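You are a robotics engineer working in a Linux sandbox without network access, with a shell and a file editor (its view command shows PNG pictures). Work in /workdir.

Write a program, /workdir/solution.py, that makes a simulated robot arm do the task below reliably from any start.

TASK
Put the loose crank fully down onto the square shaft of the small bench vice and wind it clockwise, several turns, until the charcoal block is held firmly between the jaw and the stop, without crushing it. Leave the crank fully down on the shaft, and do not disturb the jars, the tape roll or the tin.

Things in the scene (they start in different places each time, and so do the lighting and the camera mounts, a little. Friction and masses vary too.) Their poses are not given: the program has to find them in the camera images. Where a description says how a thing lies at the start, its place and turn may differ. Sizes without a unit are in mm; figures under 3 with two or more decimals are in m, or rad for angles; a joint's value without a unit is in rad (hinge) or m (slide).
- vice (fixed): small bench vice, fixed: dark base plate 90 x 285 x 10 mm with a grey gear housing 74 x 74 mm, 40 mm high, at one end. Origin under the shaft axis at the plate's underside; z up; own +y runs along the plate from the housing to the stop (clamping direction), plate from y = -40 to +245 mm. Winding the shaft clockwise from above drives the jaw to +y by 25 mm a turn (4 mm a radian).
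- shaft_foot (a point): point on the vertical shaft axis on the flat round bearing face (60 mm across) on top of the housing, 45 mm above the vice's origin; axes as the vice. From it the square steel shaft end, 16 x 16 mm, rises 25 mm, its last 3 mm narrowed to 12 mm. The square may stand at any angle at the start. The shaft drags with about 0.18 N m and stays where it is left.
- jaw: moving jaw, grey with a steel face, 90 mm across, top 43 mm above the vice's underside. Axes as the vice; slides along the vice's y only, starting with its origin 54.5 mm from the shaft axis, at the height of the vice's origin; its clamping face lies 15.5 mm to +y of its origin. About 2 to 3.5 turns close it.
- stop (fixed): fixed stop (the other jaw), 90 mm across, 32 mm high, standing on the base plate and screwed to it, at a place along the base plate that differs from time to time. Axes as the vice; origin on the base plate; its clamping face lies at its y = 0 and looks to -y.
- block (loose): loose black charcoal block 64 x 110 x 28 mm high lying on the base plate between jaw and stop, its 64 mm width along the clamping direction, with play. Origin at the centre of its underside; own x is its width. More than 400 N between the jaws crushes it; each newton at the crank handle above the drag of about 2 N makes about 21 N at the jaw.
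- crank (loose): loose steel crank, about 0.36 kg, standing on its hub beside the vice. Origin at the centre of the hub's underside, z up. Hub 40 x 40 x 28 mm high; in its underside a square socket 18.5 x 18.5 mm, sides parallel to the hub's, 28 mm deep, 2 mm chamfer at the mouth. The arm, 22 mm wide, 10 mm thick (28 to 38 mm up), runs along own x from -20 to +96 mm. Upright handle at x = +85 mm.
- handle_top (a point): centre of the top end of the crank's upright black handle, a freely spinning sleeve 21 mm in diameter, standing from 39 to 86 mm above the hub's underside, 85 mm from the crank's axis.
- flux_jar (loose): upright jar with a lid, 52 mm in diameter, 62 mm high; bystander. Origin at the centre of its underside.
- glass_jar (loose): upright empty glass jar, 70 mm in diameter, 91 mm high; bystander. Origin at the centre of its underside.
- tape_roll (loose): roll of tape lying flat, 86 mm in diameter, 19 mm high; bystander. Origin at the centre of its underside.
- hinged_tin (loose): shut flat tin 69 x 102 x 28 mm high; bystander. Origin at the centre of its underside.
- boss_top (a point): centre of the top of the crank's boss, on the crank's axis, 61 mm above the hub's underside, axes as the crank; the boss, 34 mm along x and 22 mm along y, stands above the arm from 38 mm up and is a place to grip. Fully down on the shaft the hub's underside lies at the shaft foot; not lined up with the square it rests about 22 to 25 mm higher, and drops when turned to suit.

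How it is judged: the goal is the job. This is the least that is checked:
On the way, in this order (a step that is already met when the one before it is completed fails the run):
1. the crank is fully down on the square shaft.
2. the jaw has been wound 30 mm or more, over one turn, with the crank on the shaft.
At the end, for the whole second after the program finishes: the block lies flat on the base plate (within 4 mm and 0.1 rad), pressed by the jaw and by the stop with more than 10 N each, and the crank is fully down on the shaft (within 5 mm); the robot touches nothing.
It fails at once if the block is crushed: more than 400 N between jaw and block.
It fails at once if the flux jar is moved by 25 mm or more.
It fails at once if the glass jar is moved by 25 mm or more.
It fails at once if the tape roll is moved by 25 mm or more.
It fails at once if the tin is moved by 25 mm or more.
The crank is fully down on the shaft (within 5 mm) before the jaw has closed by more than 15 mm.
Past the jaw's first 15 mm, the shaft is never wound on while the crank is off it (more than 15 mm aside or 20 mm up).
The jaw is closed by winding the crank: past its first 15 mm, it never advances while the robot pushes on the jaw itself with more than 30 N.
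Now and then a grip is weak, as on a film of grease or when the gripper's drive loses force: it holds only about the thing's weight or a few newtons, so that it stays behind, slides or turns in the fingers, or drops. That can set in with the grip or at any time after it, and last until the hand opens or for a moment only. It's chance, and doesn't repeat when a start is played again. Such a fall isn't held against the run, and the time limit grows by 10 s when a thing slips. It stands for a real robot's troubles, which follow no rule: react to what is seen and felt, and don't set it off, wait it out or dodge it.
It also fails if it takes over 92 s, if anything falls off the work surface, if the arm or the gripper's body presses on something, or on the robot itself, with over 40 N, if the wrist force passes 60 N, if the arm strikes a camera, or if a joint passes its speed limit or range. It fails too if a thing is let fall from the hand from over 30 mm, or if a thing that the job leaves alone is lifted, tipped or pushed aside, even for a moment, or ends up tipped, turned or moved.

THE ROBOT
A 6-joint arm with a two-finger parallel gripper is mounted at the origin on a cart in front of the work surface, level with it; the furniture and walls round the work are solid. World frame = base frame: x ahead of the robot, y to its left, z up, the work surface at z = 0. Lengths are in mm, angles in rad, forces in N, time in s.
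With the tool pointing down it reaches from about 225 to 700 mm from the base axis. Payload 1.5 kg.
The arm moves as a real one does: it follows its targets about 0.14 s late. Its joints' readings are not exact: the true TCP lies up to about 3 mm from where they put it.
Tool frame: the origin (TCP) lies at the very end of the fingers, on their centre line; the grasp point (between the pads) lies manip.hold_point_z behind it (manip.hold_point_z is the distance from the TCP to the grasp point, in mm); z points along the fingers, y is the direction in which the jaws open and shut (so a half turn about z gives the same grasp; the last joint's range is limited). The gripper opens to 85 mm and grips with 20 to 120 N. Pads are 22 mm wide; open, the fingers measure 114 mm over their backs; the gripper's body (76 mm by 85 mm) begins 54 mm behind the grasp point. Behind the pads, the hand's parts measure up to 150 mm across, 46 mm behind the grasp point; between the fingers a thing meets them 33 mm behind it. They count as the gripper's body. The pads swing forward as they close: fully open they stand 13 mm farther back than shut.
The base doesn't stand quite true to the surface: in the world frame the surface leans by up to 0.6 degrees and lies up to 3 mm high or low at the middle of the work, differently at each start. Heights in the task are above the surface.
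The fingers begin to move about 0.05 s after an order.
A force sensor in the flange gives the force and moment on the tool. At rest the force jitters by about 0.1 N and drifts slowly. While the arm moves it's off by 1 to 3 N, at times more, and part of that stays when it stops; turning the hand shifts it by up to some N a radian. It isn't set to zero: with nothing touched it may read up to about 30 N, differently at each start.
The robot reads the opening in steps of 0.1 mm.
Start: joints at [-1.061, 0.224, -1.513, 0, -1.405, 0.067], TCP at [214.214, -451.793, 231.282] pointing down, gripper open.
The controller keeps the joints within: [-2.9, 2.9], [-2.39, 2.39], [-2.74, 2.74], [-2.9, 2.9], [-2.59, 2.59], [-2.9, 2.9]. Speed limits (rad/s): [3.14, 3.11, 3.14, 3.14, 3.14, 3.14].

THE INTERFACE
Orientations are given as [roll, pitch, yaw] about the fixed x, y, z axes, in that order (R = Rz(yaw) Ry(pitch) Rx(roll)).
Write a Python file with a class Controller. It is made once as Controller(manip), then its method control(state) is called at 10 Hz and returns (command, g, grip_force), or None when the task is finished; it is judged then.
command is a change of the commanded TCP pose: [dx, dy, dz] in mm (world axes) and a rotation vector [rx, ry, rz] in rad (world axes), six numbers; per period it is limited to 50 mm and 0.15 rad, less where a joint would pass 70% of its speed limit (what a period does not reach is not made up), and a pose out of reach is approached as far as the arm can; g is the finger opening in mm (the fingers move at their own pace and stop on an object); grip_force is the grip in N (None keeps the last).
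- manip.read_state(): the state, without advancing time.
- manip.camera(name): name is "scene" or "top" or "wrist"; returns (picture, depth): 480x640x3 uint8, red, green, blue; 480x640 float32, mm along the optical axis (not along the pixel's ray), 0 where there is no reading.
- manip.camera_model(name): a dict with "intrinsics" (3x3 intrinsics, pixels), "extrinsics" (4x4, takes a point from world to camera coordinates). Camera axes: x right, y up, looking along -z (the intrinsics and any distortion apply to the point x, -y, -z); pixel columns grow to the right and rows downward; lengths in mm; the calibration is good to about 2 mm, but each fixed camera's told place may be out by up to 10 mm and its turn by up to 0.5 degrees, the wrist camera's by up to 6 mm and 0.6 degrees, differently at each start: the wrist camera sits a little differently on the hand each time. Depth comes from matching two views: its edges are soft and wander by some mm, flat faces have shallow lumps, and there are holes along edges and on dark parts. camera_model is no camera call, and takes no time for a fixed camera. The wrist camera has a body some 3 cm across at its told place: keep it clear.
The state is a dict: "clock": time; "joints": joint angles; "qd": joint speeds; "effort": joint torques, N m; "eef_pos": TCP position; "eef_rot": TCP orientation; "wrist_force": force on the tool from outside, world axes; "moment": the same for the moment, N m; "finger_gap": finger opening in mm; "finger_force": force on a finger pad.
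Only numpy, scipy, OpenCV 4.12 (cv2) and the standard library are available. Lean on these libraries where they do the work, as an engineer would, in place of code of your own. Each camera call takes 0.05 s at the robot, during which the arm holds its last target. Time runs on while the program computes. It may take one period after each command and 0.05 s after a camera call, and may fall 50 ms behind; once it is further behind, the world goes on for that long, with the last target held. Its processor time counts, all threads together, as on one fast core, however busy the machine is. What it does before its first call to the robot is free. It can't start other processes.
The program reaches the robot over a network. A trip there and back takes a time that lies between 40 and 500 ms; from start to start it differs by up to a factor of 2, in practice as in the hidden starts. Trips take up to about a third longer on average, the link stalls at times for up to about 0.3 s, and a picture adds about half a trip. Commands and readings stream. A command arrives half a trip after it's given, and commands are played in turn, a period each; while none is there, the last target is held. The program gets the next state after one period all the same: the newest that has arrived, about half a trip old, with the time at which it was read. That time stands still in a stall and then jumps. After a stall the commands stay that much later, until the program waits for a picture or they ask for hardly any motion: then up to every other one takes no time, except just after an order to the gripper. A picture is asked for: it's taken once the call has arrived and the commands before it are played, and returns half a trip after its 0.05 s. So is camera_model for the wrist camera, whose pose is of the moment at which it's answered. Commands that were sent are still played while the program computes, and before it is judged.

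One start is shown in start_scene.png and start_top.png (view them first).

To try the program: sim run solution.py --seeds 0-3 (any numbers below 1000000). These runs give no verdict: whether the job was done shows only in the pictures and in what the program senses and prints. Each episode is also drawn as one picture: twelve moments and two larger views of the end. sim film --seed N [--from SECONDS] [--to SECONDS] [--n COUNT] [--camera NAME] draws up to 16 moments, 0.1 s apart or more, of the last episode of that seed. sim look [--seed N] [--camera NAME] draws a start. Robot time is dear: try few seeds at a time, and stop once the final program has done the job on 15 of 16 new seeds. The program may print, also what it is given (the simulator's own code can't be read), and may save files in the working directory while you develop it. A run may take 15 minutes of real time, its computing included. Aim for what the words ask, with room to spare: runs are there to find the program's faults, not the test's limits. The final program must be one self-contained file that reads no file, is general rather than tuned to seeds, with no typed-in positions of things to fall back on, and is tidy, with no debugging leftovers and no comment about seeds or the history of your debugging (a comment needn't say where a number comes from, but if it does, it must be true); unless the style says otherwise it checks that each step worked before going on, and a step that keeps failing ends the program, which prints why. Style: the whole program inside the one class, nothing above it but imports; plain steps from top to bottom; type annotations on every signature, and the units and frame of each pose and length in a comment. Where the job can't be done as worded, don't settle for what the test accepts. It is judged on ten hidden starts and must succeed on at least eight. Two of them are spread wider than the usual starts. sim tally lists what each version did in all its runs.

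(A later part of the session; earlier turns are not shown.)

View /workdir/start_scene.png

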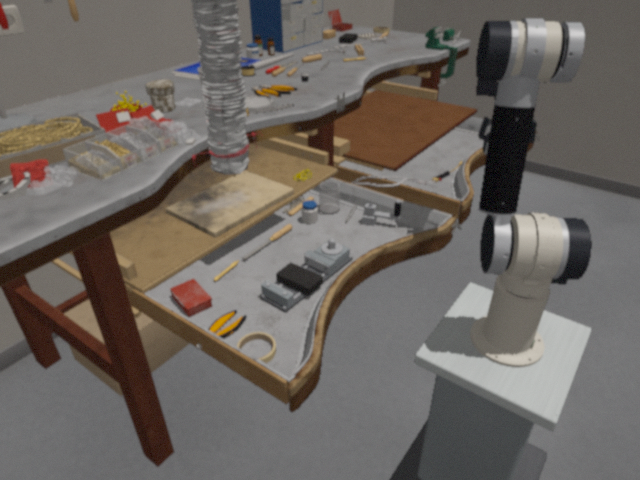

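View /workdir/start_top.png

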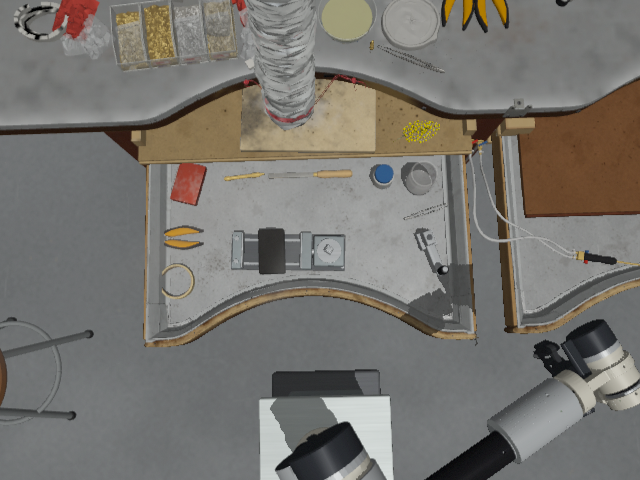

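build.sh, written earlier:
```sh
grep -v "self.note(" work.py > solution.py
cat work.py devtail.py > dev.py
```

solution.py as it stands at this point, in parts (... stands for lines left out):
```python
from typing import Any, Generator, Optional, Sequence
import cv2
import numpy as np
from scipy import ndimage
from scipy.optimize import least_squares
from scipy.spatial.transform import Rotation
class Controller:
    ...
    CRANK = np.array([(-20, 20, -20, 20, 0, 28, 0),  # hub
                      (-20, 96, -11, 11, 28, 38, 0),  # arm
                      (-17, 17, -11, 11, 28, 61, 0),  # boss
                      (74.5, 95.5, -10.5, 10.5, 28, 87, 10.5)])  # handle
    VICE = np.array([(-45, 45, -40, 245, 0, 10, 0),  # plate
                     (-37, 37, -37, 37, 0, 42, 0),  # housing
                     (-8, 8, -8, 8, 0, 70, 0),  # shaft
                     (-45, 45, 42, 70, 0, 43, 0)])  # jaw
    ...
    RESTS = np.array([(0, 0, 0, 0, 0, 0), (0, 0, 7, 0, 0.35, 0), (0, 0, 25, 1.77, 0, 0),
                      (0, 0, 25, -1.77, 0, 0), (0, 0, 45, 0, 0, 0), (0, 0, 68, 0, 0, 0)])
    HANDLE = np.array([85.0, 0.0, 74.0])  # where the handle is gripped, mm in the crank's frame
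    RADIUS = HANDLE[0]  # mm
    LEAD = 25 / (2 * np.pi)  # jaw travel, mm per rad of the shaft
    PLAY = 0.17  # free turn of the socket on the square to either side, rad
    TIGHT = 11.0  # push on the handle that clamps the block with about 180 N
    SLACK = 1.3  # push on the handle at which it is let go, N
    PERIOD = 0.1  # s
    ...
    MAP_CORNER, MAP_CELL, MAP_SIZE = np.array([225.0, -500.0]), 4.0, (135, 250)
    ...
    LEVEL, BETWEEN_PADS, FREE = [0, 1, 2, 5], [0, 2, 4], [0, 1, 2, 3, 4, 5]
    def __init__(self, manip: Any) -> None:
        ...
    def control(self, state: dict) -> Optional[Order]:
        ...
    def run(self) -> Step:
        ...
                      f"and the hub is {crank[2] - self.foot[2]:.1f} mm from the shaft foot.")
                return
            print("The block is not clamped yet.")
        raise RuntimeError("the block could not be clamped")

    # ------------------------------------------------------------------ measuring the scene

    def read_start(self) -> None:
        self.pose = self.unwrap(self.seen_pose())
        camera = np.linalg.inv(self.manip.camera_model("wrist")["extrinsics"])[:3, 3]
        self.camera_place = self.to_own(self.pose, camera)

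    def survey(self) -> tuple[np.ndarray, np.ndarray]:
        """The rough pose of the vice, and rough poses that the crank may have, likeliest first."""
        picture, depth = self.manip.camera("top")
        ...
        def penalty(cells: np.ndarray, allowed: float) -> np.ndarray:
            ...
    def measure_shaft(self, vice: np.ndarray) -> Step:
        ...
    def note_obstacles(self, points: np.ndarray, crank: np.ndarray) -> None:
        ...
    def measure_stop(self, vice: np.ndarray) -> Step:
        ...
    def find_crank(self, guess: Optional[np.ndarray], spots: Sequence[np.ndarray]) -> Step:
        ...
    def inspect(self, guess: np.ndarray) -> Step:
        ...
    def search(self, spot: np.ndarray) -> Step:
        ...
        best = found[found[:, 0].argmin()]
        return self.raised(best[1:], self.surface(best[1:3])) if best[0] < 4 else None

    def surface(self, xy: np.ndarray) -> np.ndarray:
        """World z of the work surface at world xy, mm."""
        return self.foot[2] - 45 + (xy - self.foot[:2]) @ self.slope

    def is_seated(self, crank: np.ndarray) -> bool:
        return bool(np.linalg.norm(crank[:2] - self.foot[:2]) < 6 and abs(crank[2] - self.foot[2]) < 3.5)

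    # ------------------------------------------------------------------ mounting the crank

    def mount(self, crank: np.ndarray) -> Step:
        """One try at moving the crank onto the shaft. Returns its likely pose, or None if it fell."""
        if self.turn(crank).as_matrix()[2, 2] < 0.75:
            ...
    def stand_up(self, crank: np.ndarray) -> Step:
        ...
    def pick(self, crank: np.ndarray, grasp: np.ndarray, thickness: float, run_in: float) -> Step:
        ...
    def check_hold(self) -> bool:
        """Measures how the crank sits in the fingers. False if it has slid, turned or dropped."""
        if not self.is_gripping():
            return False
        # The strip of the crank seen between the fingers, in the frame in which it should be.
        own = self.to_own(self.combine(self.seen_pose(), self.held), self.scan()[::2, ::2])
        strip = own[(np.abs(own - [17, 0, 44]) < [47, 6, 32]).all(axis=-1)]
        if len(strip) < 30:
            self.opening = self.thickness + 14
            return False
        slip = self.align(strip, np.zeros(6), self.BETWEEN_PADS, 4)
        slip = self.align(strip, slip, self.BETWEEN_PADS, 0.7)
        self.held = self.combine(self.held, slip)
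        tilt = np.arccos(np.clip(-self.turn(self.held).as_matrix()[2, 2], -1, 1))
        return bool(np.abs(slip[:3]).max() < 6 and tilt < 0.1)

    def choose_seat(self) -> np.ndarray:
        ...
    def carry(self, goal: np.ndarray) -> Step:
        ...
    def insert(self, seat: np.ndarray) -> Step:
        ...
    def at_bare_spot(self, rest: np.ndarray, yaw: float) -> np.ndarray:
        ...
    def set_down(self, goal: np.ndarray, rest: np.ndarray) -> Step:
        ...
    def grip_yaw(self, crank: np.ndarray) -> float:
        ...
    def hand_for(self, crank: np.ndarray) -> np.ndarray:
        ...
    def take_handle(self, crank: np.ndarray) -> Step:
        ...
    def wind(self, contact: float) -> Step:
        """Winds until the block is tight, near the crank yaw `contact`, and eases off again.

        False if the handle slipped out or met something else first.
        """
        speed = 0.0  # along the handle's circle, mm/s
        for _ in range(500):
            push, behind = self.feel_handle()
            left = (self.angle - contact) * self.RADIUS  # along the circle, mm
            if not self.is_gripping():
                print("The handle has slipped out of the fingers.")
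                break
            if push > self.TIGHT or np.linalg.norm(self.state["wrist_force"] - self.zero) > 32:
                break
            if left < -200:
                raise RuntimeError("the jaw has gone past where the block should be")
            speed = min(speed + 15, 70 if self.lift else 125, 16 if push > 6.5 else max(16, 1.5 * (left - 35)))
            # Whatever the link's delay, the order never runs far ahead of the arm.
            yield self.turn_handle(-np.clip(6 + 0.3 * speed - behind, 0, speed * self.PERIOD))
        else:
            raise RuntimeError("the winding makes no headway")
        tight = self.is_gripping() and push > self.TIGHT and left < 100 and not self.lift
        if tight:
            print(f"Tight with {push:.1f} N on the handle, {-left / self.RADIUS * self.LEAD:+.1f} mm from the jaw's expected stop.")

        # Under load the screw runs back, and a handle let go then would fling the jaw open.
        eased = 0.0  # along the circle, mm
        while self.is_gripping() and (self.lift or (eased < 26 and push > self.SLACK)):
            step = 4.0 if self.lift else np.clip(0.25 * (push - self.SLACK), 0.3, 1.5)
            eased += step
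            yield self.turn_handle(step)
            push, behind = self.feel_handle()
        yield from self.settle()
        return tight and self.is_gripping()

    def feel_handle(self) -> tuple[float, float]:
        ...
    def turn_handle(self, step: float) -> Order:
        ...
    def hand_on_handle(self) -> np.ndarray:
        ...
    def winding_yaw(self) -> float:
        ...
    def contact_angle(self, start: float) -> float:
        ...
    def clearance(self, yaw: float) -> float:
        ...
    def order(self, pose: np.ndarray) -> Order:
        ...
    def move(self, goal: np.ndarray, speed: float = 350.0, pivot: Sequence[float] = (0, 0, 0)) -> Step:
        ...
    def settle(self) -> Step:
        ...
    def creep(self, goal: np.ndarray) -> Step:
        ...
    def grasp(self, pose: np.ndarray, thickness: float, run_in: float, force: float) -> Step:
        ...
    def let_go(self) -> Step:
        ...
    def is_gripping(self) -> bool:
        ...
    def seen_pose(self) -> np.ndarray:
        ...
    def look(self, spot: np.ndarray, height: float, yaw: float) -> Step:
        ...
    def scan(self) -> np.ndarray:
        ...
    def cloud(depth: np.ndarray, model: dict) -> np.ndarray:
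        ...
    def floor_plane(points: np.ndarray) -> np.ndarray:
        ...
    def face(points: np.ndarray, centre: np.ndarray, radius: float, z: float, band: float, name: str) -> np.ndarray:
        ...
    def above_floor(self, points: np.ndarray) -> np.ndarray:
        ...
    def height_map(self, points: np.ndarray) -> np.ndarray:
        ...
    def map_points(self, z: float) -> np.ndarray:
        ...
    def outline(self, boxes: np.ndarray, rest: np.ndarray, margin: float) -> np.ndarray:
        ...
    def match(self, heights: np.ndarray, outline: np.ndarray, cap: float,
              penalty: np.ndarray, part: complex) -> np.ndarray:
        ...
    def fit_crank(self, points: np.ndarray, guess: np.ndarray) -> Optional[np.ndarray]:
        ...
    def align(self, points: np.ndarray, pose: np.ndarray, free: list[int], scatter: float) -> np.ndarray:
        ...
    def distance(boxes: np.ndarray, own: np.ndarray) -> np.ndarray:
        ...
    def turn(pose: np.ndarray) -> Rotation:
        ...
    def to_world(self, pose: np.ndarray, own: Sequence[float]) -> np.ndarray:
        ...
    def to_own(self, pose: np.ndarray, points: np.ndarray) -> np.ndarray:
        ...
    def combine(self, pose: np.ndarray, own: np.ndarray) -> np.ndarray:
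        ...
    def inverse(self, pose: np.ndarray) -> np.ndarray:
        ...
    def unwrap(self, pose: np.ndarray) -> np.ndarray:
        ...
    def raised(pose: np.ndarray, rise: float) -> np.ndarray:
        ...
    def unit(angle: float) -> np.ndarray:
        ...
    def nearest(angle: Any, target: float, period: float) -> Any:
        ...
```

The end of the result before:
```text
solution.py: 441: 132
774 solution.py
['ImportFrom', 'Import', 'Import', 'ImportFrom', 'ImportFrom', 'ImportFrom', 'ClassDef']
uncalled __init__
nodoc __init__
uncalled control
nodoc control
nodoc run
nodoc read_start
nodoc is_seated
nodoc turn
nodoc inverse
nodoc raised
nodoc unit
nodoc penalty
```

```bash
cd /workdir && python3 - <<'E'
s=open('work.py').read()
old='''            print(f"Tight with {push:.1f} N on the handle, {-left / self.RADIUS * self.LEAD:+.1f} mm from the jaw's expected stop.")
'''
new='''            beyond = -left / self.RADIUS * self.LEAD  # jaw travel, mm
            print(f"Tight with {push:.1f} N on the handle, {beyond:+.1f} mm from the jaw's expected stop.")
'''
assert old in s
s=s.replace(old,new)
s=s.replace('''    def read_start(self) -> None:
''','''    def read_start(self) -> None:
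        """Reads where the hand is, and where the wrist camera is told to sit on it."""
''')
s=s.replace('''    def is_seated(self, crank: np.ndarray) -> bool:
''','''    def is_seated(self, crank: np.ndarray) -> bool:
        """Whether a crank at this pose is fully down on the shaft."""
''')
open('work.py','w').write(s)
E
sh build.sh; md5sum solution.py; sim run solution.py --seeds 100-103 | cut -c1-200
```

```text
b12f3700969cfdc8d6e4da83aab6b9bb  solution.py
seed 100: ran (53.88 s, 0.38 s of it while the program computed)
  peaks (forces smoothed over 0.04 s; joint_speed as a share of its limit): {'wrist_N': 28.74, 'joint_speed': 0.47}
  printed:
    Tight with 11.6 N on the handle, +0.7 mm from the jaw's expected stop.
    Done: block clamped; the handle went back 3 mm when let go, and the hub is 0.1 mm from the shaft foot.
seed 101: ran (55.34 s, 0.45 s of it while the program computed)
  peaks (forces smoothed over 0.04 s; joint_speed as a share of its limit): {'wrist_N': 19.49, 'joint_speed': 0.48}
  printed:
    Tight with 11.1 N on the handle, +0.8 mm from the jaw's expected stop.
    Done: block clamped; the handle went back 4 mm when let go, and the hub is -0.1 mm from the shaft foot.
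seed 102: ran (52.49 s, 0.4 s of it while the program computed)
  peaks (forces smoothed over 0.04 s; joint_speed as a share of its limit): {'wrist_N': 19.96, 'joint_speed': 0.47}
  printed:
    Tight with 12.4 N on the handle, +1.5 mm from the jaw's expected stop.
    Done: block clamped; the handle went back 4 mm when let go, and the hub is 0.0 mm from the shaft foot.
seed 103: ran (50.59 s, 0.42 s of it while the program computed)
  peaks (forces smoothed over 0.04 s; joint_speed as a share of its limit): {'wrist_N': 17.33, 'joint_speed': 0.48}
  printed:
    Tight with 11.1 N on the handle, +1.3 mm from the jaw's expected stop.
    Done: block clamped; the handle went back 3 mm when let go, and the hub is -0.7 mm from the shaft foot.
seed 100 drawn, picture: /workdir/pics/film_69_100.png
seed 101 drawn, picture: /workdir/pics/film_69_101.png
seed 102 drawn, picture: /workdir/pics/film_69_102.png
seed 103 drawn, picture: /workdir/pics/film_69_103.png
4 run
```

View /workdir/pics/film_69_100.png

View /workdir/pics/film_69_102.png

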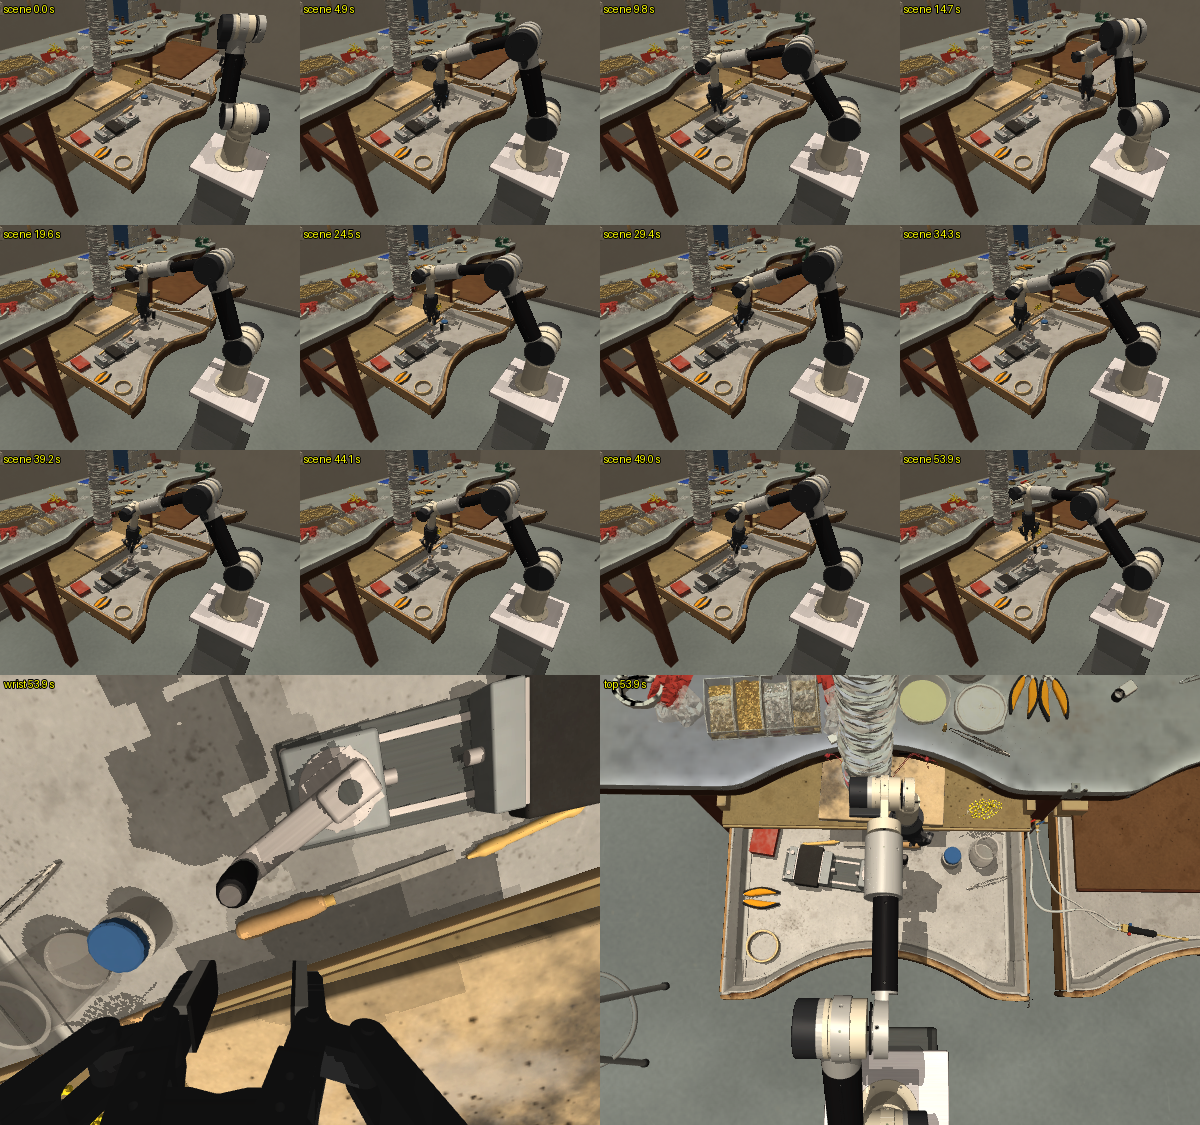

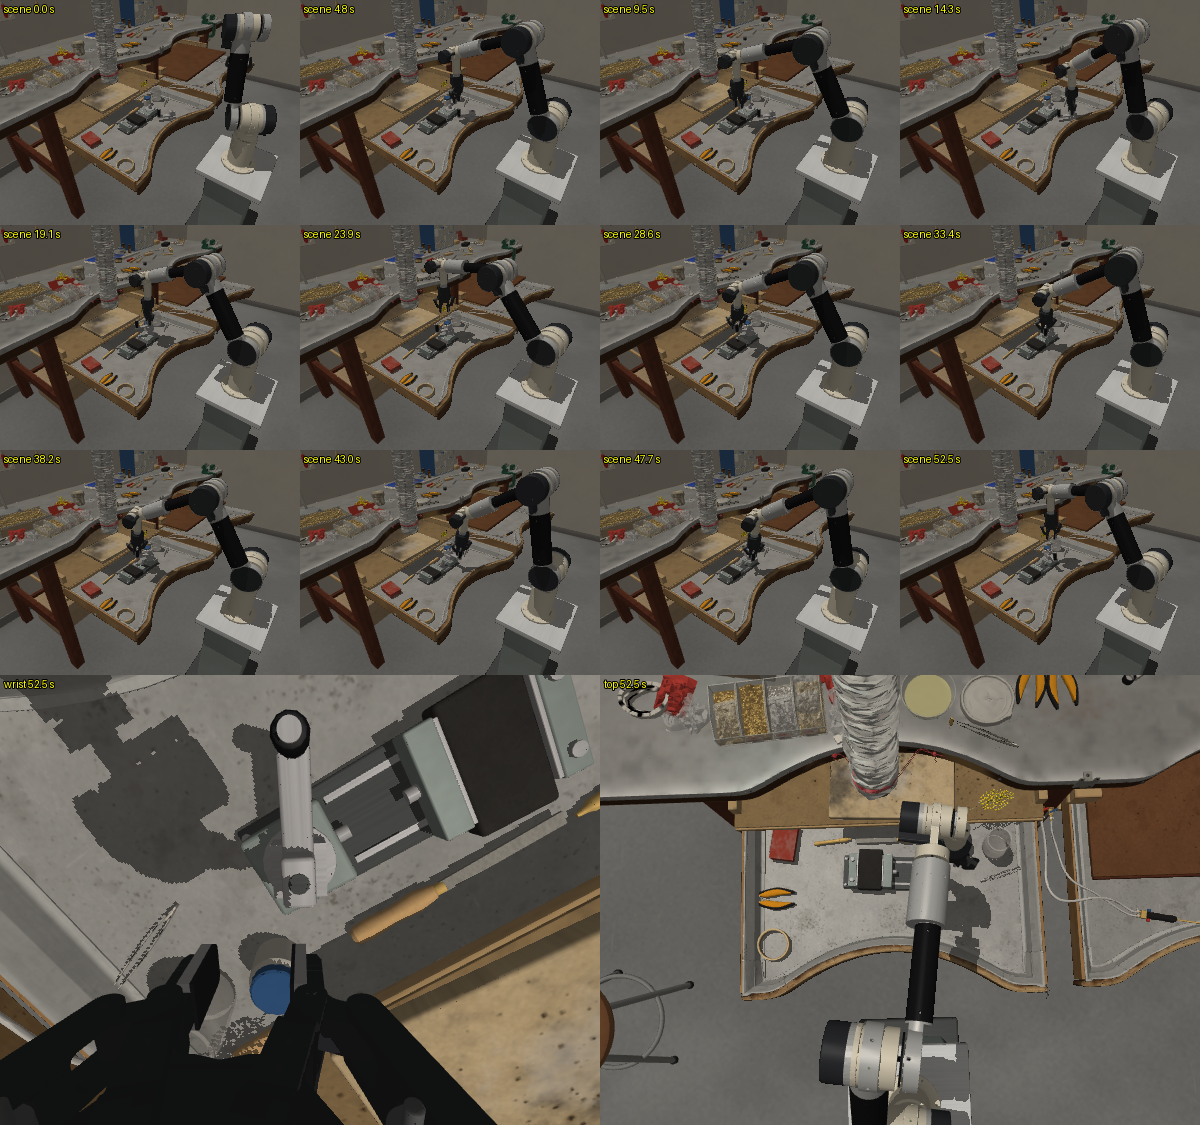

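```bash
cd /workdir && sim run dev.py --seeds 100 | cut -c1-170; python3 - <<'E'
import pickle,glob,os,numpy as np
f=max(glob.glob('data/r_*.pkl'),key=os.path.getmtime);d=pickle.load(open(f,'rb'))
F=np.array([s['wrist_force'] for s,_,_ in d['log']]);t=np.array([s['clock'] for s,_,_ in d['log']])
n=np.linalg.norm(F-F[0],axis=1)
for i in np.where(n>12)[0]: print(round(t[i],1),np.round(F[i]-F[0],1),np.round(d['log'][i][0]['eef_pos']))
E
```

```text
seed 100: ran (53.98 s, 0.47 s of it while the program computed)
  peaks (forces smoothed over 0.04 s; joint_speed as a share of its limit): {'wrist_N': 21.86, 'joint_speed': 0.47}
  printed:
    0.00 survey [605.556  28.488   0.      0.      0.     -0.131] [ 417.    -284.      -1.963  661.    -188.       1.833]
    9.31 vice [610.994  43.555  45.017] -0.330 travel 72.304 [-3.262  0.556 -0.017]
    11.87 fit [ 418.722 -276.209    1.45     0.       0.      -1.805] [-3.715 -7.276 -0.744  0.     0.     0.158] 0.802 2025 575 154
    11.87 obstacles 0 0 0
    16.61 gripped 20.094 99.368 [-1.961  1.974 21.902]
    17.51 hold [-0.176 -0.079 -0.003] 1107 0.433
    20.52 hold [-0.402 -0.496  0.005] 1104 0.470
    22.98 hold [ 0.402  0.078 -0.006] 1114 0.450
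    22.98 insert 0 0.888 [0.67  0.094 0.752]
    23.43 opened [ 0.25  -0.223  0.123]
    26.03 fit [611.642  43.384  45.204   0.      0.     -1.895] [ 0.648 -0.171  0.187  0.     0.     0.005] 0.894 2235 592 182
    30.97 gripped 19.992 27.094 [-0.135  0.544 -0.24 ]
    47.87 tight True -7.344 11.752
    Tight with 11.8 N on the handle, +0.6 mm from the jaw's expected stop.
    50.27 eased 18.472 1.323 [ 0.291  4.927 -0.469]
    50.57 opened [-0.804 -0.493  0.018]
    52.37 fit [611.72   43.426  45.142   0.      0.    -20.12 ] [ 0.726 -0.129  0.125  0.     0.     0.062] 0.871 2255 585 186
    Done: block clamped; the handle went back 5 mm when let go, and the hub is 0.1 mm from the shaft foot.
    key 48.1555 end 52.3667
seed 100 drawn, picture: /workdir/pics/film_70_100.png
1 run
16.5 [-1.   9.6 22.1] [ 417. -285.   39.]
16.6 [-1.1  9.6 22.4] [ 417. -285.   39.]
16.7 [-1.   9.6 22.2] [ 417. -285.   39.]
16.8 [-0.9  9.7 22.2] [ 417. -285.   39.]
22.8 [-0.8  8.5  8.9] [608.  35.  83.]
22.9 [-1.   7.5  9.4] [609.  35.  83.]
31.5 [-1.  10.3  6.8] [583. -38. 100.]
31.6 [-0.7 10.7  6.6] [578. -36. 100.]
32.3 [-13.7  -0.3  13.6] [534.  20. 100.]
32.4 [-16.7   1.6  14.1] [531.  32. 100.]
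32.5 [-9.3  2.9  7.3] [530.  44. 101.]
32.7 [-12.    5.9   8.5] [534.  68. 101.]
32.8 [-13.9   8.7  10.3] [539.  79. 101.]
32.9 [-14.6  10.4  12. ] [545.  90. 101.]
33.0 [-15.4  12.   12.2] [554. 100. 101.]
33.1 [-16.  14.  12.] [563. 108. 102.]
33.2 [-13.7  16.2  10. ] [574. 116. 102.]
33.3 [-12.3  18.4   7.2] [586. 121. 102.]
33.4 [-8.7 16.   5.2] [598. 125. 102.]
33.5 [-6.5 11.8  3.7] [610. 127. 102.]
33.6 [-5.3 12.1  2. ] [622. 127. 102.]
33.7 [-4.7 11.1  2.1] [635. 125. 102.]
33.8 [-3.5 12.   2.5] [647. 122. 102.]
33.9 [-3.7 12.5  1.7] [658. 116. 102.]
34.0 [-3.2 12.4  1.8] [668. 109. 102.]
34.3 [-0.7 12.6  0.7] [692.  80. 102.]
34.6 [ 5.1 10.7  2.8] [700.  43. 102.]
35.8 [ 1.1 13.7  1.3] [599. -42. 101.]
40.1 [ 0.4 13.9 -6. ] [594. -41. 102.]
40.2 [ 0.5 12.  -6.2] [583. -36. 102.]
40.3 [ 2.5 12.1 -6.4] [572. -31. 102.]
40.4 [ 3.3 10.9 -7.4] [562. -24. 102.]
40.5 [ 3.2  9.3 -7.7] [553. -16. 102.]
48.1 [ 9.   7.2 -4.2] [622. -42. 103.]
48.2 [ 8.9  7.1 -4.5] [622. -42. 103.]
48.3 [ 8.5  7.2 -4.8] [622. -42. 103.]
50.3 [-3.4 11.7 -1.3] [634. -41. 101.]
50.4 [-3.4 11.8 -1.2] [634. -41. 101.]
```

```bash
cd /workdir && md5sum solution.py; sim run solution.py --seeds 104-107 | cut -c1-200
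```

```text
b12f3700969cfdc8d6e4da83aab6b9bb  solution.py
seed 104: ran (87.15 s, 1.17 s of it while the program computed)
  peaks (forces smoothed over 0.04 s; joint_speed as a share of its limit): {'wrist_N': 22.11, 'joint_speed': 0.48}
  printed:
    Standing the crank on the surface for a new grip.
    The crank is not down on the shaft yet.
    Standing the crank on the surface for a new grip.
    The crank is not down on the shaft yet.
    Tight with 11.6 N on the handle, +1.2 mm from the jaw's expected stop.
    Done: block clamped; the handle went back 1 mm when let go, and the hub is -0.4 mm from the shaft foot.
seed 105: ran (50.48 s, 0.4 s of it while the program computed)
  peaks (forces smoothed over 0.04 s; joint_speed as a share of its limit): {'wrist_N': 24.34, 'joint_speed': 0.48}
  printed:
    Tight with 11.3 N on the handle, +0.6 mm from the jaw's expected stop.
    Done: block clamped; the handle went back 2 mm when let go, and the hub is -0.3 mm from the shaft foot.
seed 106: ran (59.88 s, 0.42 s of it while the program computed)
  peaks (forces smoothed over 0.04 s; joint_speed as a share of its limit): {'wrist_N': 20.75, 'joint_speed': 0.48}
  printed:
    The crank has stayed behind.
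    The crank is not down on the shaft yet.
    Tight with 11.7 N on the handle, +0.8 mm from the jaw's expected stop.
    Done: block clamped; the handle went back 6 mm when let go, and the hub is -0.1 mm from the shaft foot.
seed 107: ran (66.63 s, 0.84 s of it while the program computed)
  peaks (forces smoothed over 0.04 s; joint_speed as a share of its limit): {'wrist_N': 26.42, 'joint_speed': 0.48}
  printed:
    Standing the crank on the surface for a new grip.
    The crank is not down on the shaft yet.
    Tight with 12.0 N on the handle, +1.6 mm from the jaw's expected stop.
    Done: block clamped; the handle went back 5 mm when let go, and the hub is -0.2 mm from the shaft foot.
seed 104 drawn, picture: /workdir/pics/film_74_104.png
seed 105 drawn, picture: /workdir/pics/film_74_105.png
seed 106 drawn, picture: /workdir/pics/film_74_106.png
seed 107 drawn, picture: /workdir/pics/film_74_107.png
4 run
```

View /workdir/pics/film_74_104.png

```bash
cd /workdir && sim film --seed 104 --from 15 --to 30 --n 16 --camera wrist; sim film --seed 107 --from 15 --to 30 --n 16 --camera wrist
```

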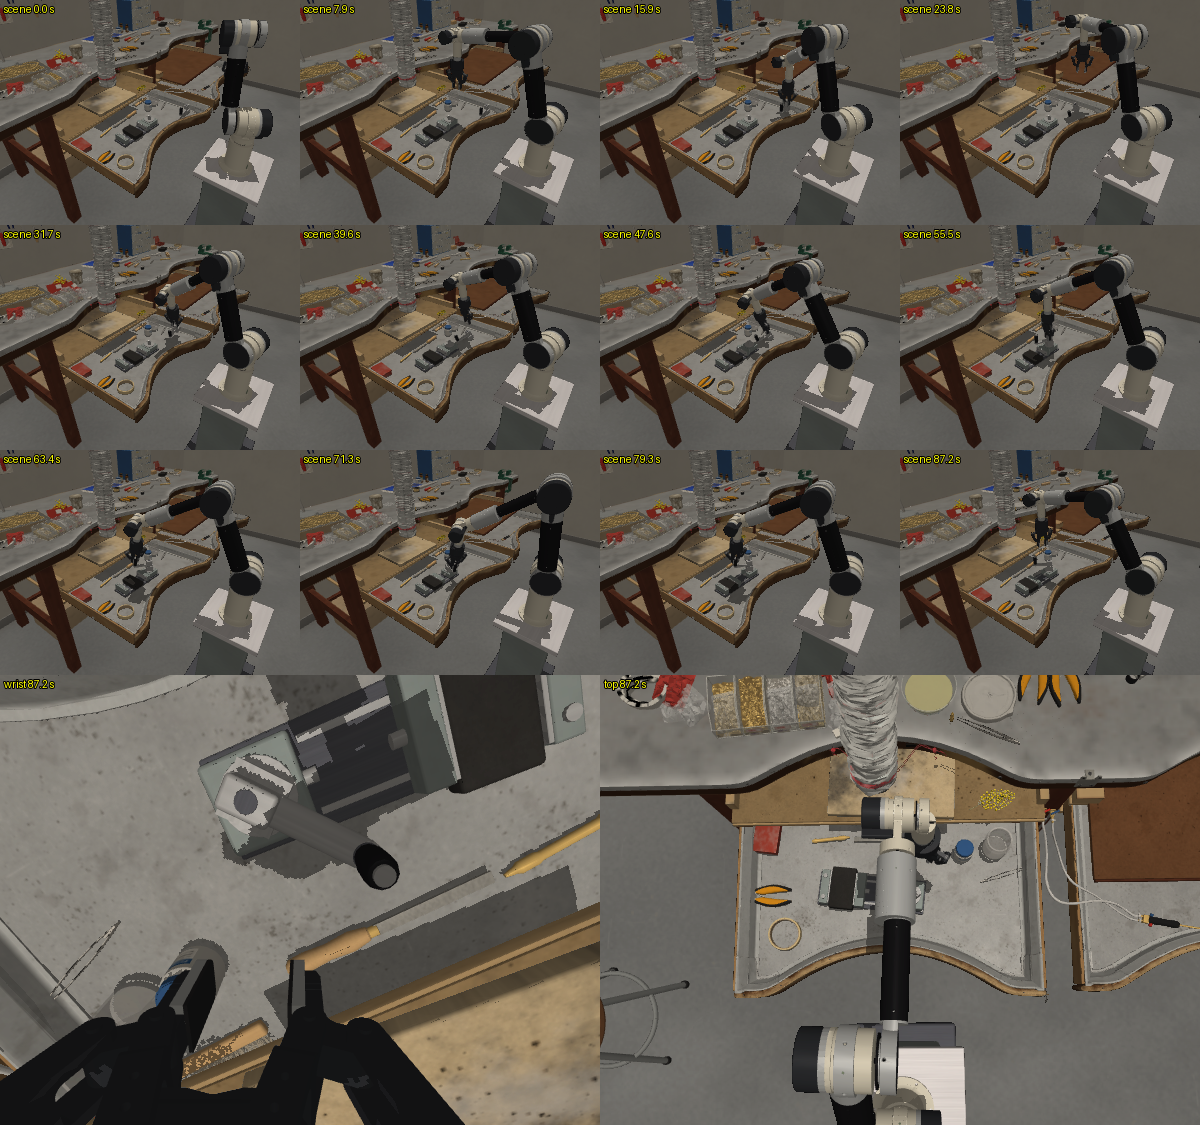

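```text
picture: /workdir/pics/part_3_104.png
picture: /workdir/pics/part_4_107.png
```

View /workdir/pics/part_3_104.png

View /workdir/pics/part_4_107.png

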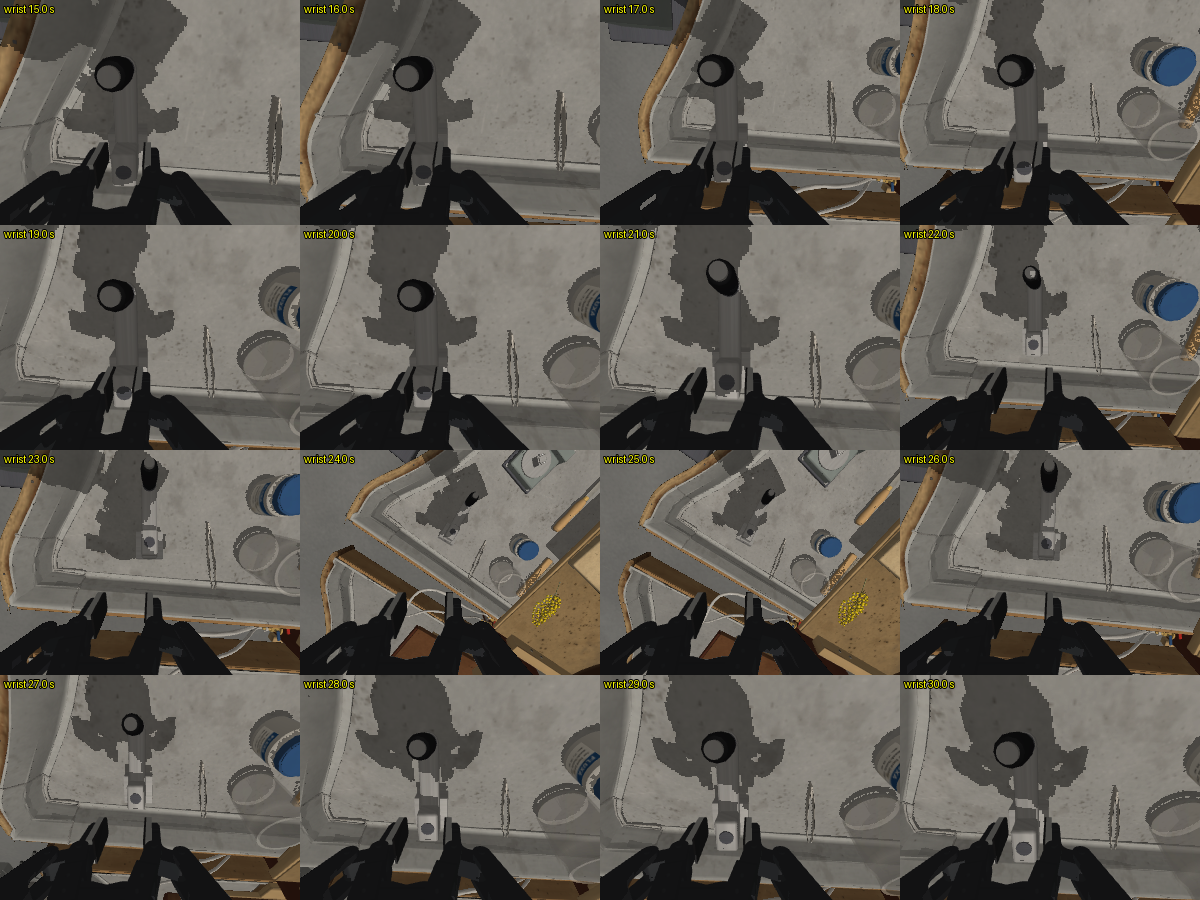

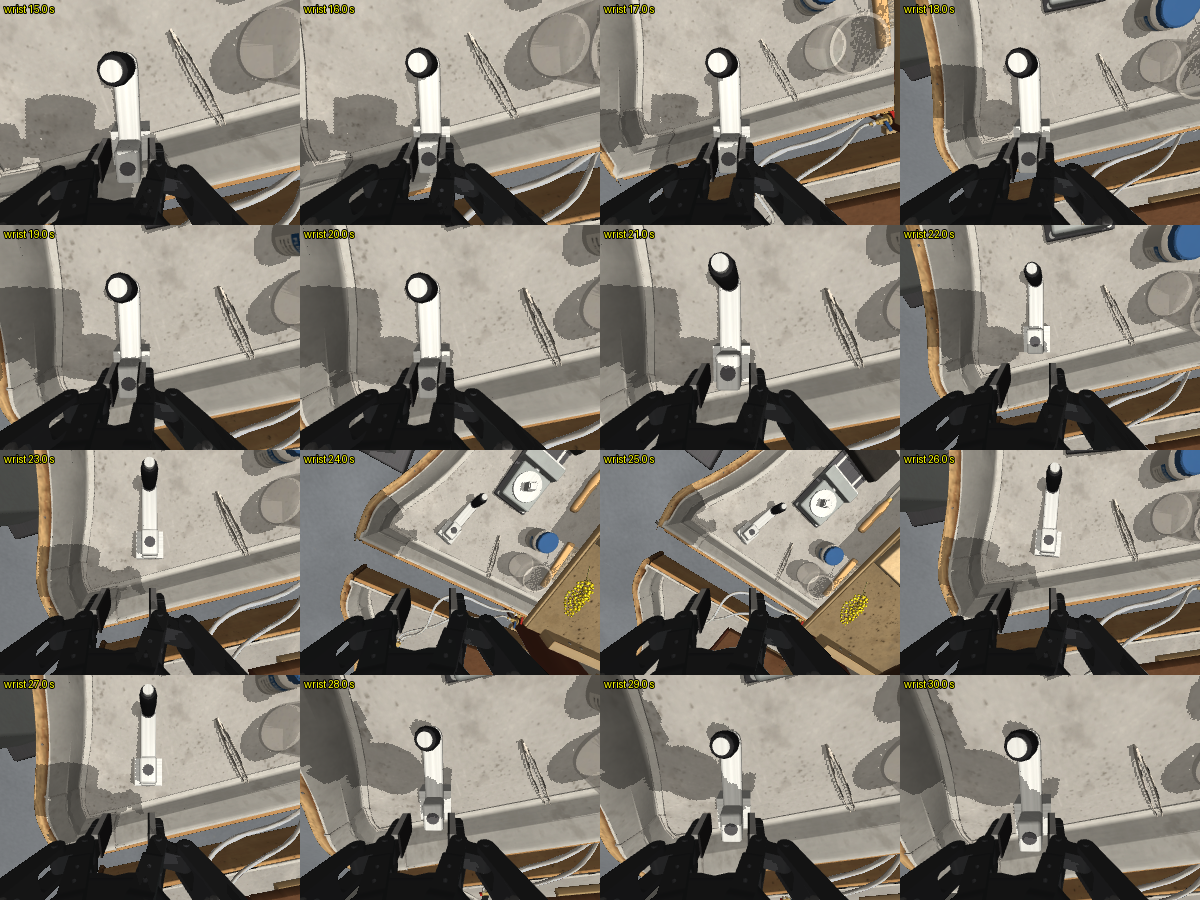

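```bash
cd /workdir && sim run dev.py --seeds 104 | cut -c1-190;  sim run dev.py --seeds 107 | cut -c1-190
```

```text
seed 104: ran (52.99 s, 0.52 s of it while the program computed)
  peaks (forces smoothed over 0.04 s; joint_speed as a share of its limit): {'wrist_N': 22.47, 'joint_speed': 0.48}
  printed:
    0.00 survey [533.556 -23.512   0.      0.      0.     -0.131] [ 413.    -276.       1.571  661.    -168.       3.011]
    8.82 vice [543.793 -23.495  46.316] -0.525 travel 75.716 [-2.258 -0.798 -1.316]
    11.00 fit [ 426.351 -279.93     0.662    0.       0.       1.653] [ 3.114 -3.948 -0.603  0.     0.     0.083] 0.838 1965 416 145
    11.00 obstacles 0 0 0
    15.28 gripped 19.992 99.332 [-1.095  0.27  22.592]
    16.07 hold [ 0.333 -0.969  0.003] 1410 0.435
    18.83 hold [ 0.263 -0.387  0.002] 1406 0.415
    21.39 hold [-0.458  0.27   0.005] 1410 0.410
    21.39 insert 0 0.002 [ 0.356  0.299 -0.265]
    21.93 opened [1.769 0.897 0.098]
    24.52 fit [544.324 -23.09   46.235   0.      0.      1.046] [ 0.53   0.405 -0.081  0.     0.     0.001] 0.878 2294 577 187
    29.16 gripped 19.890 27.141 [-0.165  0.254 -0.235]
    47.46 tight True -21.272 11.122
    Tight with 11.1 N on the handle, +1.3 mm from the jaw's expected stop.
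    49.36 eased 18.618 0.935 [ 0.777  1.647 -1.46 ]
    49.66 opened [-0.02  -0.152 -0.377]
    51.36 fit [544.958 -24.549  46.146   0.      0.    -18.184] [ 1.165 -1.054 -0.17   0.     0.     0.066] 0.862 2313 607 184
    Done: block clamped; the handle went back 6 mm when let go, and the hub is -0.2 mm from the shaft foot.
    key 8.2930 end 51.3583
seed 104 drawn, picture: /workdir/pics/film_75_104.png
1 run
seed 107: ran (48.88 s, 0.47 s of it while the program computed)
  peaks (forces smoothed over 0.04 s; joint_speed as a share of its limit): {'wrist_N': 21.91, 'joint_speed': 0.48}
  printed:
    0.00 survey [ 561.556 -111.512    0.       0.       0.      -0.131] [ 513.    -316.       1.309  665.    -188.       2.88 ]
    9.15 vice [ 564.32  -100.975   44.706] 0.463 travel 59.910 [0.411 0.95  0.294]
    11.14 fit [ 511.659 -314.407    0.42     0.       0.       1.305] [-4.104 -8.944 -0.654  0.     0.    -0.004] 0.829 1879 438 118
    11.14 obstacles 0 0 0
    15.53 gripped 20.196 99.864 [-1.375  1.548 16.135]
    16.33 hold [ 0.252 -0.51   0.004] 1418 0.434
    18.93 hold [-0.088 -0.246  0.002] 1411 0.425
    21.61 hold [-0.014  0.045  0.001] 1408 0.430
    21.61 insert 0 0.003 [-0.095 -0.212 -0.052]
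    22.10 opened [-2.98  -1.918 -0.246]
    23.90 fit [ 563.172 -101.052   44.575    0.       0.       2.026] [-1.148 -0.078 -0.131  0.     0.    -0.007] 0.852 2196 499 188
    28.66 gripped 19.992 27.664 [-0.064  0.386  1.298]
    43.66 tight True -11.651 11.554
    Tight with 11.6 N on the handle, +0.8 mm from the jaw's expected stop.
    45.36 eased 17.376 0.985 [0.688 0.715 1.653]
    45.66 opened [-0.437 -0.07  -0.081]
    47.26 fit [ 564.565 -100.915   44.266    0.       0.     -13.16 ] [ 0.245  0.06  -0.44   0.     0.     0.035] 0.844 2320 625 157
    Done: block clamped; the handle went back 3 mm when let go, and the hub is -0.4 mm from the shaft foot.
    key 0.4560 end 47.2583
seed 107 drawn, picture: /workdir/pics/film_76_107.png
1 run
```

```bash
cd /workdir && cat dev.py > t1.py && cat >> t1.py <<'E'
Dev=Controller
class Controller(Dev):
    n=0;k=0
    def check_hold(s):
        r=super().check_hold();s.n+=1
        return r and s.n>1
    def inspect(s,g):
        s.note('guess',g);r=yield from super().inspect(g);s.note('found',r);s.k+=1
        if s.k>1 and r is not None: raise RuntimeError('test over')
        return r
E
sim run t1.py --seeds 107 | cut -c1-190
```

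```text
seed 107: ran (24.64 s, 0.42 s of it while the program computed)
  peaks (forces smoothed over 0.04 s; joint_speed as a share of its limit): {'wrist_N': 16.1, 'joint_speed': 0.48}
  printed:
    0.00 survey [ 561.556 -111.512    0.       0.       0.      -0.131] [ 513.    -316.       1.309  665.    -188.       2.88 ]
    9.15 vice [ 564.341 -100.718   44.673] 0.452 travel 59.694 [0.409 0.909 0.327]
    9.15 guess [ 515.785 -305.206    1.104    0.       0.       1.309]
    11.14 fit [ 512.202 -314.561    0.556    0.       0.       1.313] [-3.583 -9.356 -0.549  0.     0.     0.004] 0.825 1901 448 111
    11.14 found [ 512.202 -314.561    0.556    0.       0.       1.313]
    11.14 obstacles 0 0 0
    15.55 gripped 20.196 99.744 [-0.799  0.378 15.691]
    16.35 hold [ 0.635 -0.609  0.004] 1411 0.442
    Standing the crank on the surface for a new grip.
    16.35 bare spot [ 473. -224.] 83.956 [ 465.391 -252.811   37.645    3.142   -0.004    1.313]
    21.24 opened [-0.224 -0.518 -0.105]
    21.84 guess [ 463.88  -260.864    1.074    0.       0.       1.313]
    23.04 fit [ 463.787 -260.825    0.176    0.       0.       1.317] [-0.094  0.039 -0.898  0.     0.     0.005] 0.835 1941 423 133
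    23.04 found [ 463.787 -260.825    0.176    0.       0.       1.317]
    Stopped: test over.
    key 0.4560 end 23.0417
seed 107 drawn, picture: /workdir/pics/film_77_107.png
1 run
```

```bash
cd /workdir && cat > off7.py <<'E'
import pickle,numpy as np,work,time
np.set_printoptions(precision=2,suppress=True,linewidth=200)
class M: hold_point_z=18.7
c=work.Controller(M());c.note=lambda *a:0
def about(drop,pitch,x=0):
    p=np.array([0,0,0,0,pitch,0.]);g=np.array([9,0,45.]);p[:3]=g-c.turn(p).apply(g)-[x,0,drop];return p
for key in ('0.4560','8.2930','48.1555'):
    d=pickle.load(open(f'data/r_{key}.pkl','rb'))
    pic=[p for p in d['pics'] if p[4]=='wrist' and p[3]['finger_gap']<23][0]
    st=pic[3];pose=np.r_[st['eef_pos'],st['eef_rot']];c.state=st;c.pose=pose;c.camera_error=d['vars']['camera_error']
    pts=c.cloud(pic[1],pic[2])-c.turn(pose).apply(c.camera_error);c.scan=lambda:pts
    H=d['vars']['held'];c.is_gripping=lambda:True
    for pitch in (0,.1,.25,.5,.8,-.15):
        row=[]
        for drop in (0,4,8,12,16,20):
            c.held=c.combine(H,c.inverse(about(drop,pitch)));t=time.time();ok=c.check_hold();t=time.time()-t
            e=c.combine(c.inverse(H),c.held);row.append(f'{int(ok)} {e[0]:5.1f} {e[2]:5.1f} {e[4]:5.2f}')
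        print(pitch,*row,f'{t:.2f}',sep=' | ')
E
python3 off7.py
```

```text
0 | 1  -0.1  -0.3  0.00 | 1  -0.1  -0.3  0.00 | 0   8.3   1.3 -0.17 | 0   8.3   1.3 -0.18 | 0   8.3   1.3 -0.18 | 0   8.3   1.3 -0.17 | 0.03
0.1 | 1  -0.1  -0.3  0.00 | 0   8.3   1.2 -0.17 | 0   8.3   1.2 -0.17 | 0   8.3   1.2 -0.17 | 0   8.3   1.2 -0.17 | 0  -0.1  -0.2 -0.00 | 0.03
0.25 | 0   7.5   1.2 -0.16 | 0   7.5   1.2 -0.16 | 0   7.5   1.2 -0.16 | 0   7.9   1.4 -0.17 | 0   9.9   1.8 -0.21 | 0  20.9  17.6 -0.94 | 0.04
0.5 | 0   8.0   1.4 -0.17 | 0   9.4   1.7 -0.20 | 0  10.3   1.9 -0.22 | 0  12.6   2.8 -0.27 | 0  15.7  15.2 -0.68 | 0  15.8  15.9 -0.85 | 0.04
0.8 | 0  35.0  13.4 -0.80 | 0  28.8   9.2 -0.61 | 0  28.3  12.3 -0.78 | 0  19.8  17.1 -0.93 | 0  17.9  16.3 -0.90 | 0  18.7  16.7 -0.91 | 0.02
-0.15 | 0  -0.1  -0.2  0.00 | 0  -0.1  -0.2  0.00 | 0  -0.1  -0.2  0.00 | 0   8.1   1.5 -0.17 | 0   8.1   1.5 -0.17 | 0   8.1   1.5 -0.17 | 0.04
0 | 1   0.3  -0.1 -0.01 | 1   0.3  -0.1 -0.01 | 0   8.8   1.2 -0.19 | 0   8.8   1.2 -0.19 | 0   8.8   1.2 -0.19 | 0   8.8   1.2 -0.19 | 0.03
0.1 | 1   0.3  -0.1 -0.01 | 0   8.7   1.2 -0.18 | 0   8.6   1.2 -0.18 | 0   8.6   1.2 -0.18 | 0   8.6   1.2 -0.18 | 0   0.3  -0.1 -0.01 | 0.03
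0.25 | 0   8.2   1.2 -0.18 | 0   8.2   1.2 -0.18 | 0   8.3   1.2 -0.18 | 0   8.3   1.2 -0.17 | 0  10.2   1.8 -0.22 | 0  19.4  18.0 -0.90 | 0.04
0.5 | 0   8.3   1.2 -0.18 | 0   9.8   1.6 -0.21 | 0  10.7   2.2 -0.24 | 0  30.1   9.6 -0.69 | 0  18.9  17.5 -0.89 | 0  13.6  16.4 -0.78 | 0.05
0.8 | 0  36.2  14.0 -0.85 | 0  32.0  11.1 -0.75 | 0  13.2   3.0 -0.29 | 0  26.7  12.7 -0.81 | 0  17.2  16.5 -0.89 | 0  14.9  15.6 -0.85 | 0.02
-0.15 | 0   0.3  -0.1 -0.01 | 0   0.3  -0.1 -0.01 | 0   0.3  -0.1 -0.01 | 0   8.9   1.2 -0.19 | 0   8.9   1.3 -0.19 | 0   8.9   1.3 -0.19 | 0.04
0 | 1  -0.1   0.0  0.00 | 1  -0.1   0.1  0.00 | 0   5.9   1.4 -0.16 | 0   6.4   1.6 -0.16 | 0  -2.3  19.4  0.21 | 0  -2.5  19.5  0.21 | 0.03
0.1 | 1  -0.1   0.0  0.00 | 0   5.6   1.3 -0.16 | 0   5.8   1.4 -0.15 | 0   6.0   1.4 -0.16 | 0   6.2   1.5 -0.15 | 0  -2.3  19.5  0.20 | 0.03
0.25 | 0   5.4   1.3 -0.16 | 0   5.5   1.3 -0.16 | 0   5.7   1.3 -0.16 | 0   5.8   1.4 -0.16 | 0   0.3   0.0 -0.01 | 0  -1.7  19.9  0.19 | 0.04
0.5 | 0   5.9   1.5 -0.16 | 0   5.9   1.5 -0.16 | 0   6.6   1.7 -0.18 | 0   0.2   0.1 -0.00 | 0   0.4   0.1 -0.01 | 0  43.8  43.1 -1.55 | 0.05
0.8 | 0  33.2  20.2 -1.01 | 0  31.9  19.7 -0.99 | 0  43.7  42.9 -1.54 | 0  43.7  42.7 -1.54 | 0  43.7  42.8 -1.54 | 0  43.8  43.2 -1.55 | 0.04
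-0.15 | 0  -0.1   0.1  0.00 | 0  -0.1   0.1  0.00 | 0   0.1   0.0 -0.00 | 0  -2.3  19.4  0.21 | 0  -2.5  19.7  0.22 | 0  -2.3  19.6  0.21 | 0.03
```

```bash
cd /workdir && python3 - <<'E'
s=open('work.py').read()
old='''        slip = self.align(strip, np.zeros(6), self.BETWEEN_PADS, 4)
        slip = self.align(strip, slip, self.BETWEEN_PADS, 0.7)
'''
new='''        # Begin the fit from the best of the ways it may have sunk and pitched about the pads.
        few = strip[::len(strip) // 80 + 1]
        slips = [np.array([along - 45 * np.sin(pitch), 0, 45 * (1 - np.cos(pitch)) - sunk, 0, pitch, 0])
                 for along in (0, -5, 5) for sunk in range(-6, 24, 3) for pitch in np.arange(-0.2, 0.9, 0.1)]
        slip = min(slips, key=lambda pose: np.abs(self.distance(self.CRANK, self.to_own(pose, few))).clip(0, 4).sum())
        slip = self.align(strip, slip, self.BETWEEN_PADS, 0.7)
'''
assert old in s
open('work.py','w').write(s.replace(old,new))
E
python3 off7.py
```

```text
0 | 1  -0.1  -0.3  0.00 | 1  -0.1  -0.3  0.00 | 0  -0.1  -0.3  0.00 | 0  -0.1  -0.3  0.00 | 0  -0.1  -0.3  0.00 | 0  -0.1  -0.3  0.00 | 0.05
0.1 | 1  -0.1  -0.3  0.00 | 1  -0.1  -0.3  0.00 | 0  -0.1  -0.3  0.00 | 0  -0.1  -0.3  0.00 | 0  -0.1  -0.3  0.00 | 0  -0.1  -0.2 -0.00 | 0.05
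0.25 | 0  -0.1  -0.2  0.00 | 0  -0.1  -0.2  0.00 | 0  -0.1  -0.2  0.00 | 0  -0.1  -0.2 -0.00 | 0  -0.0  -0.3  0.00 | 0   0.1  -0.3 -0.00 | 0.05
0.5 | 0  -0.1  -0.2 -0.00 | 0  -0.0  -0.3  0.00 | 0  -0.0  -0.3  0.00 | 0   0.0  -0.3 -0.00 | 0   0.1  -0.3 -0.00 | 0   0.2  -0.3 -0.01 | 0.05
0.8 | 0  -0.1  -0.3  0.00 | 0  -0.1  -0.3  0.00 | 0  -0.1  -0.3  0.00 | 0   0.1  -0.3 -0.00 | 0   0.1  -0.3 -0.00 | 0   0.2  -0.3 -0.01 | 0.05
-0.15 | 0  -0.1  -0.2  0.00 | 0  -0.1  -0.2  0.00 | 0  -0.1  -0.2  0.00 | 0  -0.1  -0.2  0.00 | 0  -0.1  -0.2  0.00 | 0  -0.1  -0.2  0.00 | 0.05
0 | 1   0.3  -0.1 -0.01 | 1   0.3  -0.1 -0.01 | 0   0.3  -0.1 -0.01 | 0   0.3  -0.1 -0.01 | 0   0.3  -0.1 -0.01 | 0   0.3  -0.1 -0.01 | 0.05
0.1 | 1   0.3  -0.1 -0.01 | 1   0.3  -0.1 -0.01 | 0   0.3  -0.1 -0.01 | 0   0.3  -0.1 -0.01 | 0   0.3  -0.1 -0.01 | 0   0.3  -0.1 -0.01 | 0.04
0.25 | 0   0.3  -0.1 -0.01 | 0   0.3  -0.1 -0.01 | 0   0.3  -0.1 -0.01 | 0   0.2  -0.1 -0.01 | 0   0.2  -0.1 -0.01 | 0   0.2  -0.0 -0.01 | 0.05
0.5 | 0   0.4  -0.1 -0.01 | 0   0.3  -0.1 -0.01 | 0   0.3  -0.1 -0.01 | 0   0.2  -0.0 -0.01 | 0   0.3  -0.1 -0.01 | 0  -0.0  -0.1  0.00 | 0.04
0.8 | 0   0.2  -0.0 -0.00 | 0   0.1  -0.0 -0.00 | 0   0.2  -0.1 -0.01 | 0   0.1  -0.1 -0.00 | 0  -0.0   0.0 -0.00 | 0  -0.0  -0.1  0.00 | 0.05
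-0.15 | 0   0.3  -0.1 -0.01 | 0   0.3  -0.1 -0.01 | 0   0.2  -0.0 -0.01 | 0   0.3  -0.1 -0.01 | 0   0.3  -0.1 -0.01 | 0   0.2  -0.0 -0.01 | 0.05
0 | 1  -0.1   0.0  0.00 | 1  -0.1   0.1  0.00 | 0   0.1   0.0 -0.00 | 0  -0.1   0.1  0.00 | 0  -0.0   0.1  0.00 | 0  -0.1   0.1  0.00 | 0.06
0.1 | 1  -0.1   0.0  0.00 | 1  -0.1   0.0  0.00 | 0  -0.1   0.1  0.00 | 0   0.1   0.0 -0.00 | 0  -0.0   0.1  0.00 | 0   0.1   0.0 -0.00 | 0.04
0.25 | 0  -0.1   0.0  0.00 | 0  -0.1   0.0  0.00 | 0  -0.1   0.0  0.00 | 0  -0.1   0.1  0.00 | 0   0.3   0.0 -0.01 | 0   1.1   0.2 -0.02 | 0.05
0.5 | 0  -0.1   0.1  0.00 | 0  -0.1   0.1  0.00 | 0  -0.0   0.1  0.00 | 0   0.2   0.1 -0.00 | 0   0.3   0.1 -0.01 | 0   0.2   0.1 -0.00 | 0.05
0.8 | 0   0.0   0.1  0.00 | 0   0.2   0.1 -0.00 | 0   0.4   0.1 -0.01 | 0   0.4   0.1 -0.01 | 0   0.3   0.1 -0.01 | 0   0.3   0.1 -0.01 | 0.05
-0.15 | 0  -0.1   0.1  0.00 | 0  -0.1   0.1  0.00 | 0   0.1   0.0 -0.00 | 0  -0.0   0.1  0.00 | 0  -0.1   0.0  0.00 | 0  -0.1   0.0  0.00 | 0.05
```

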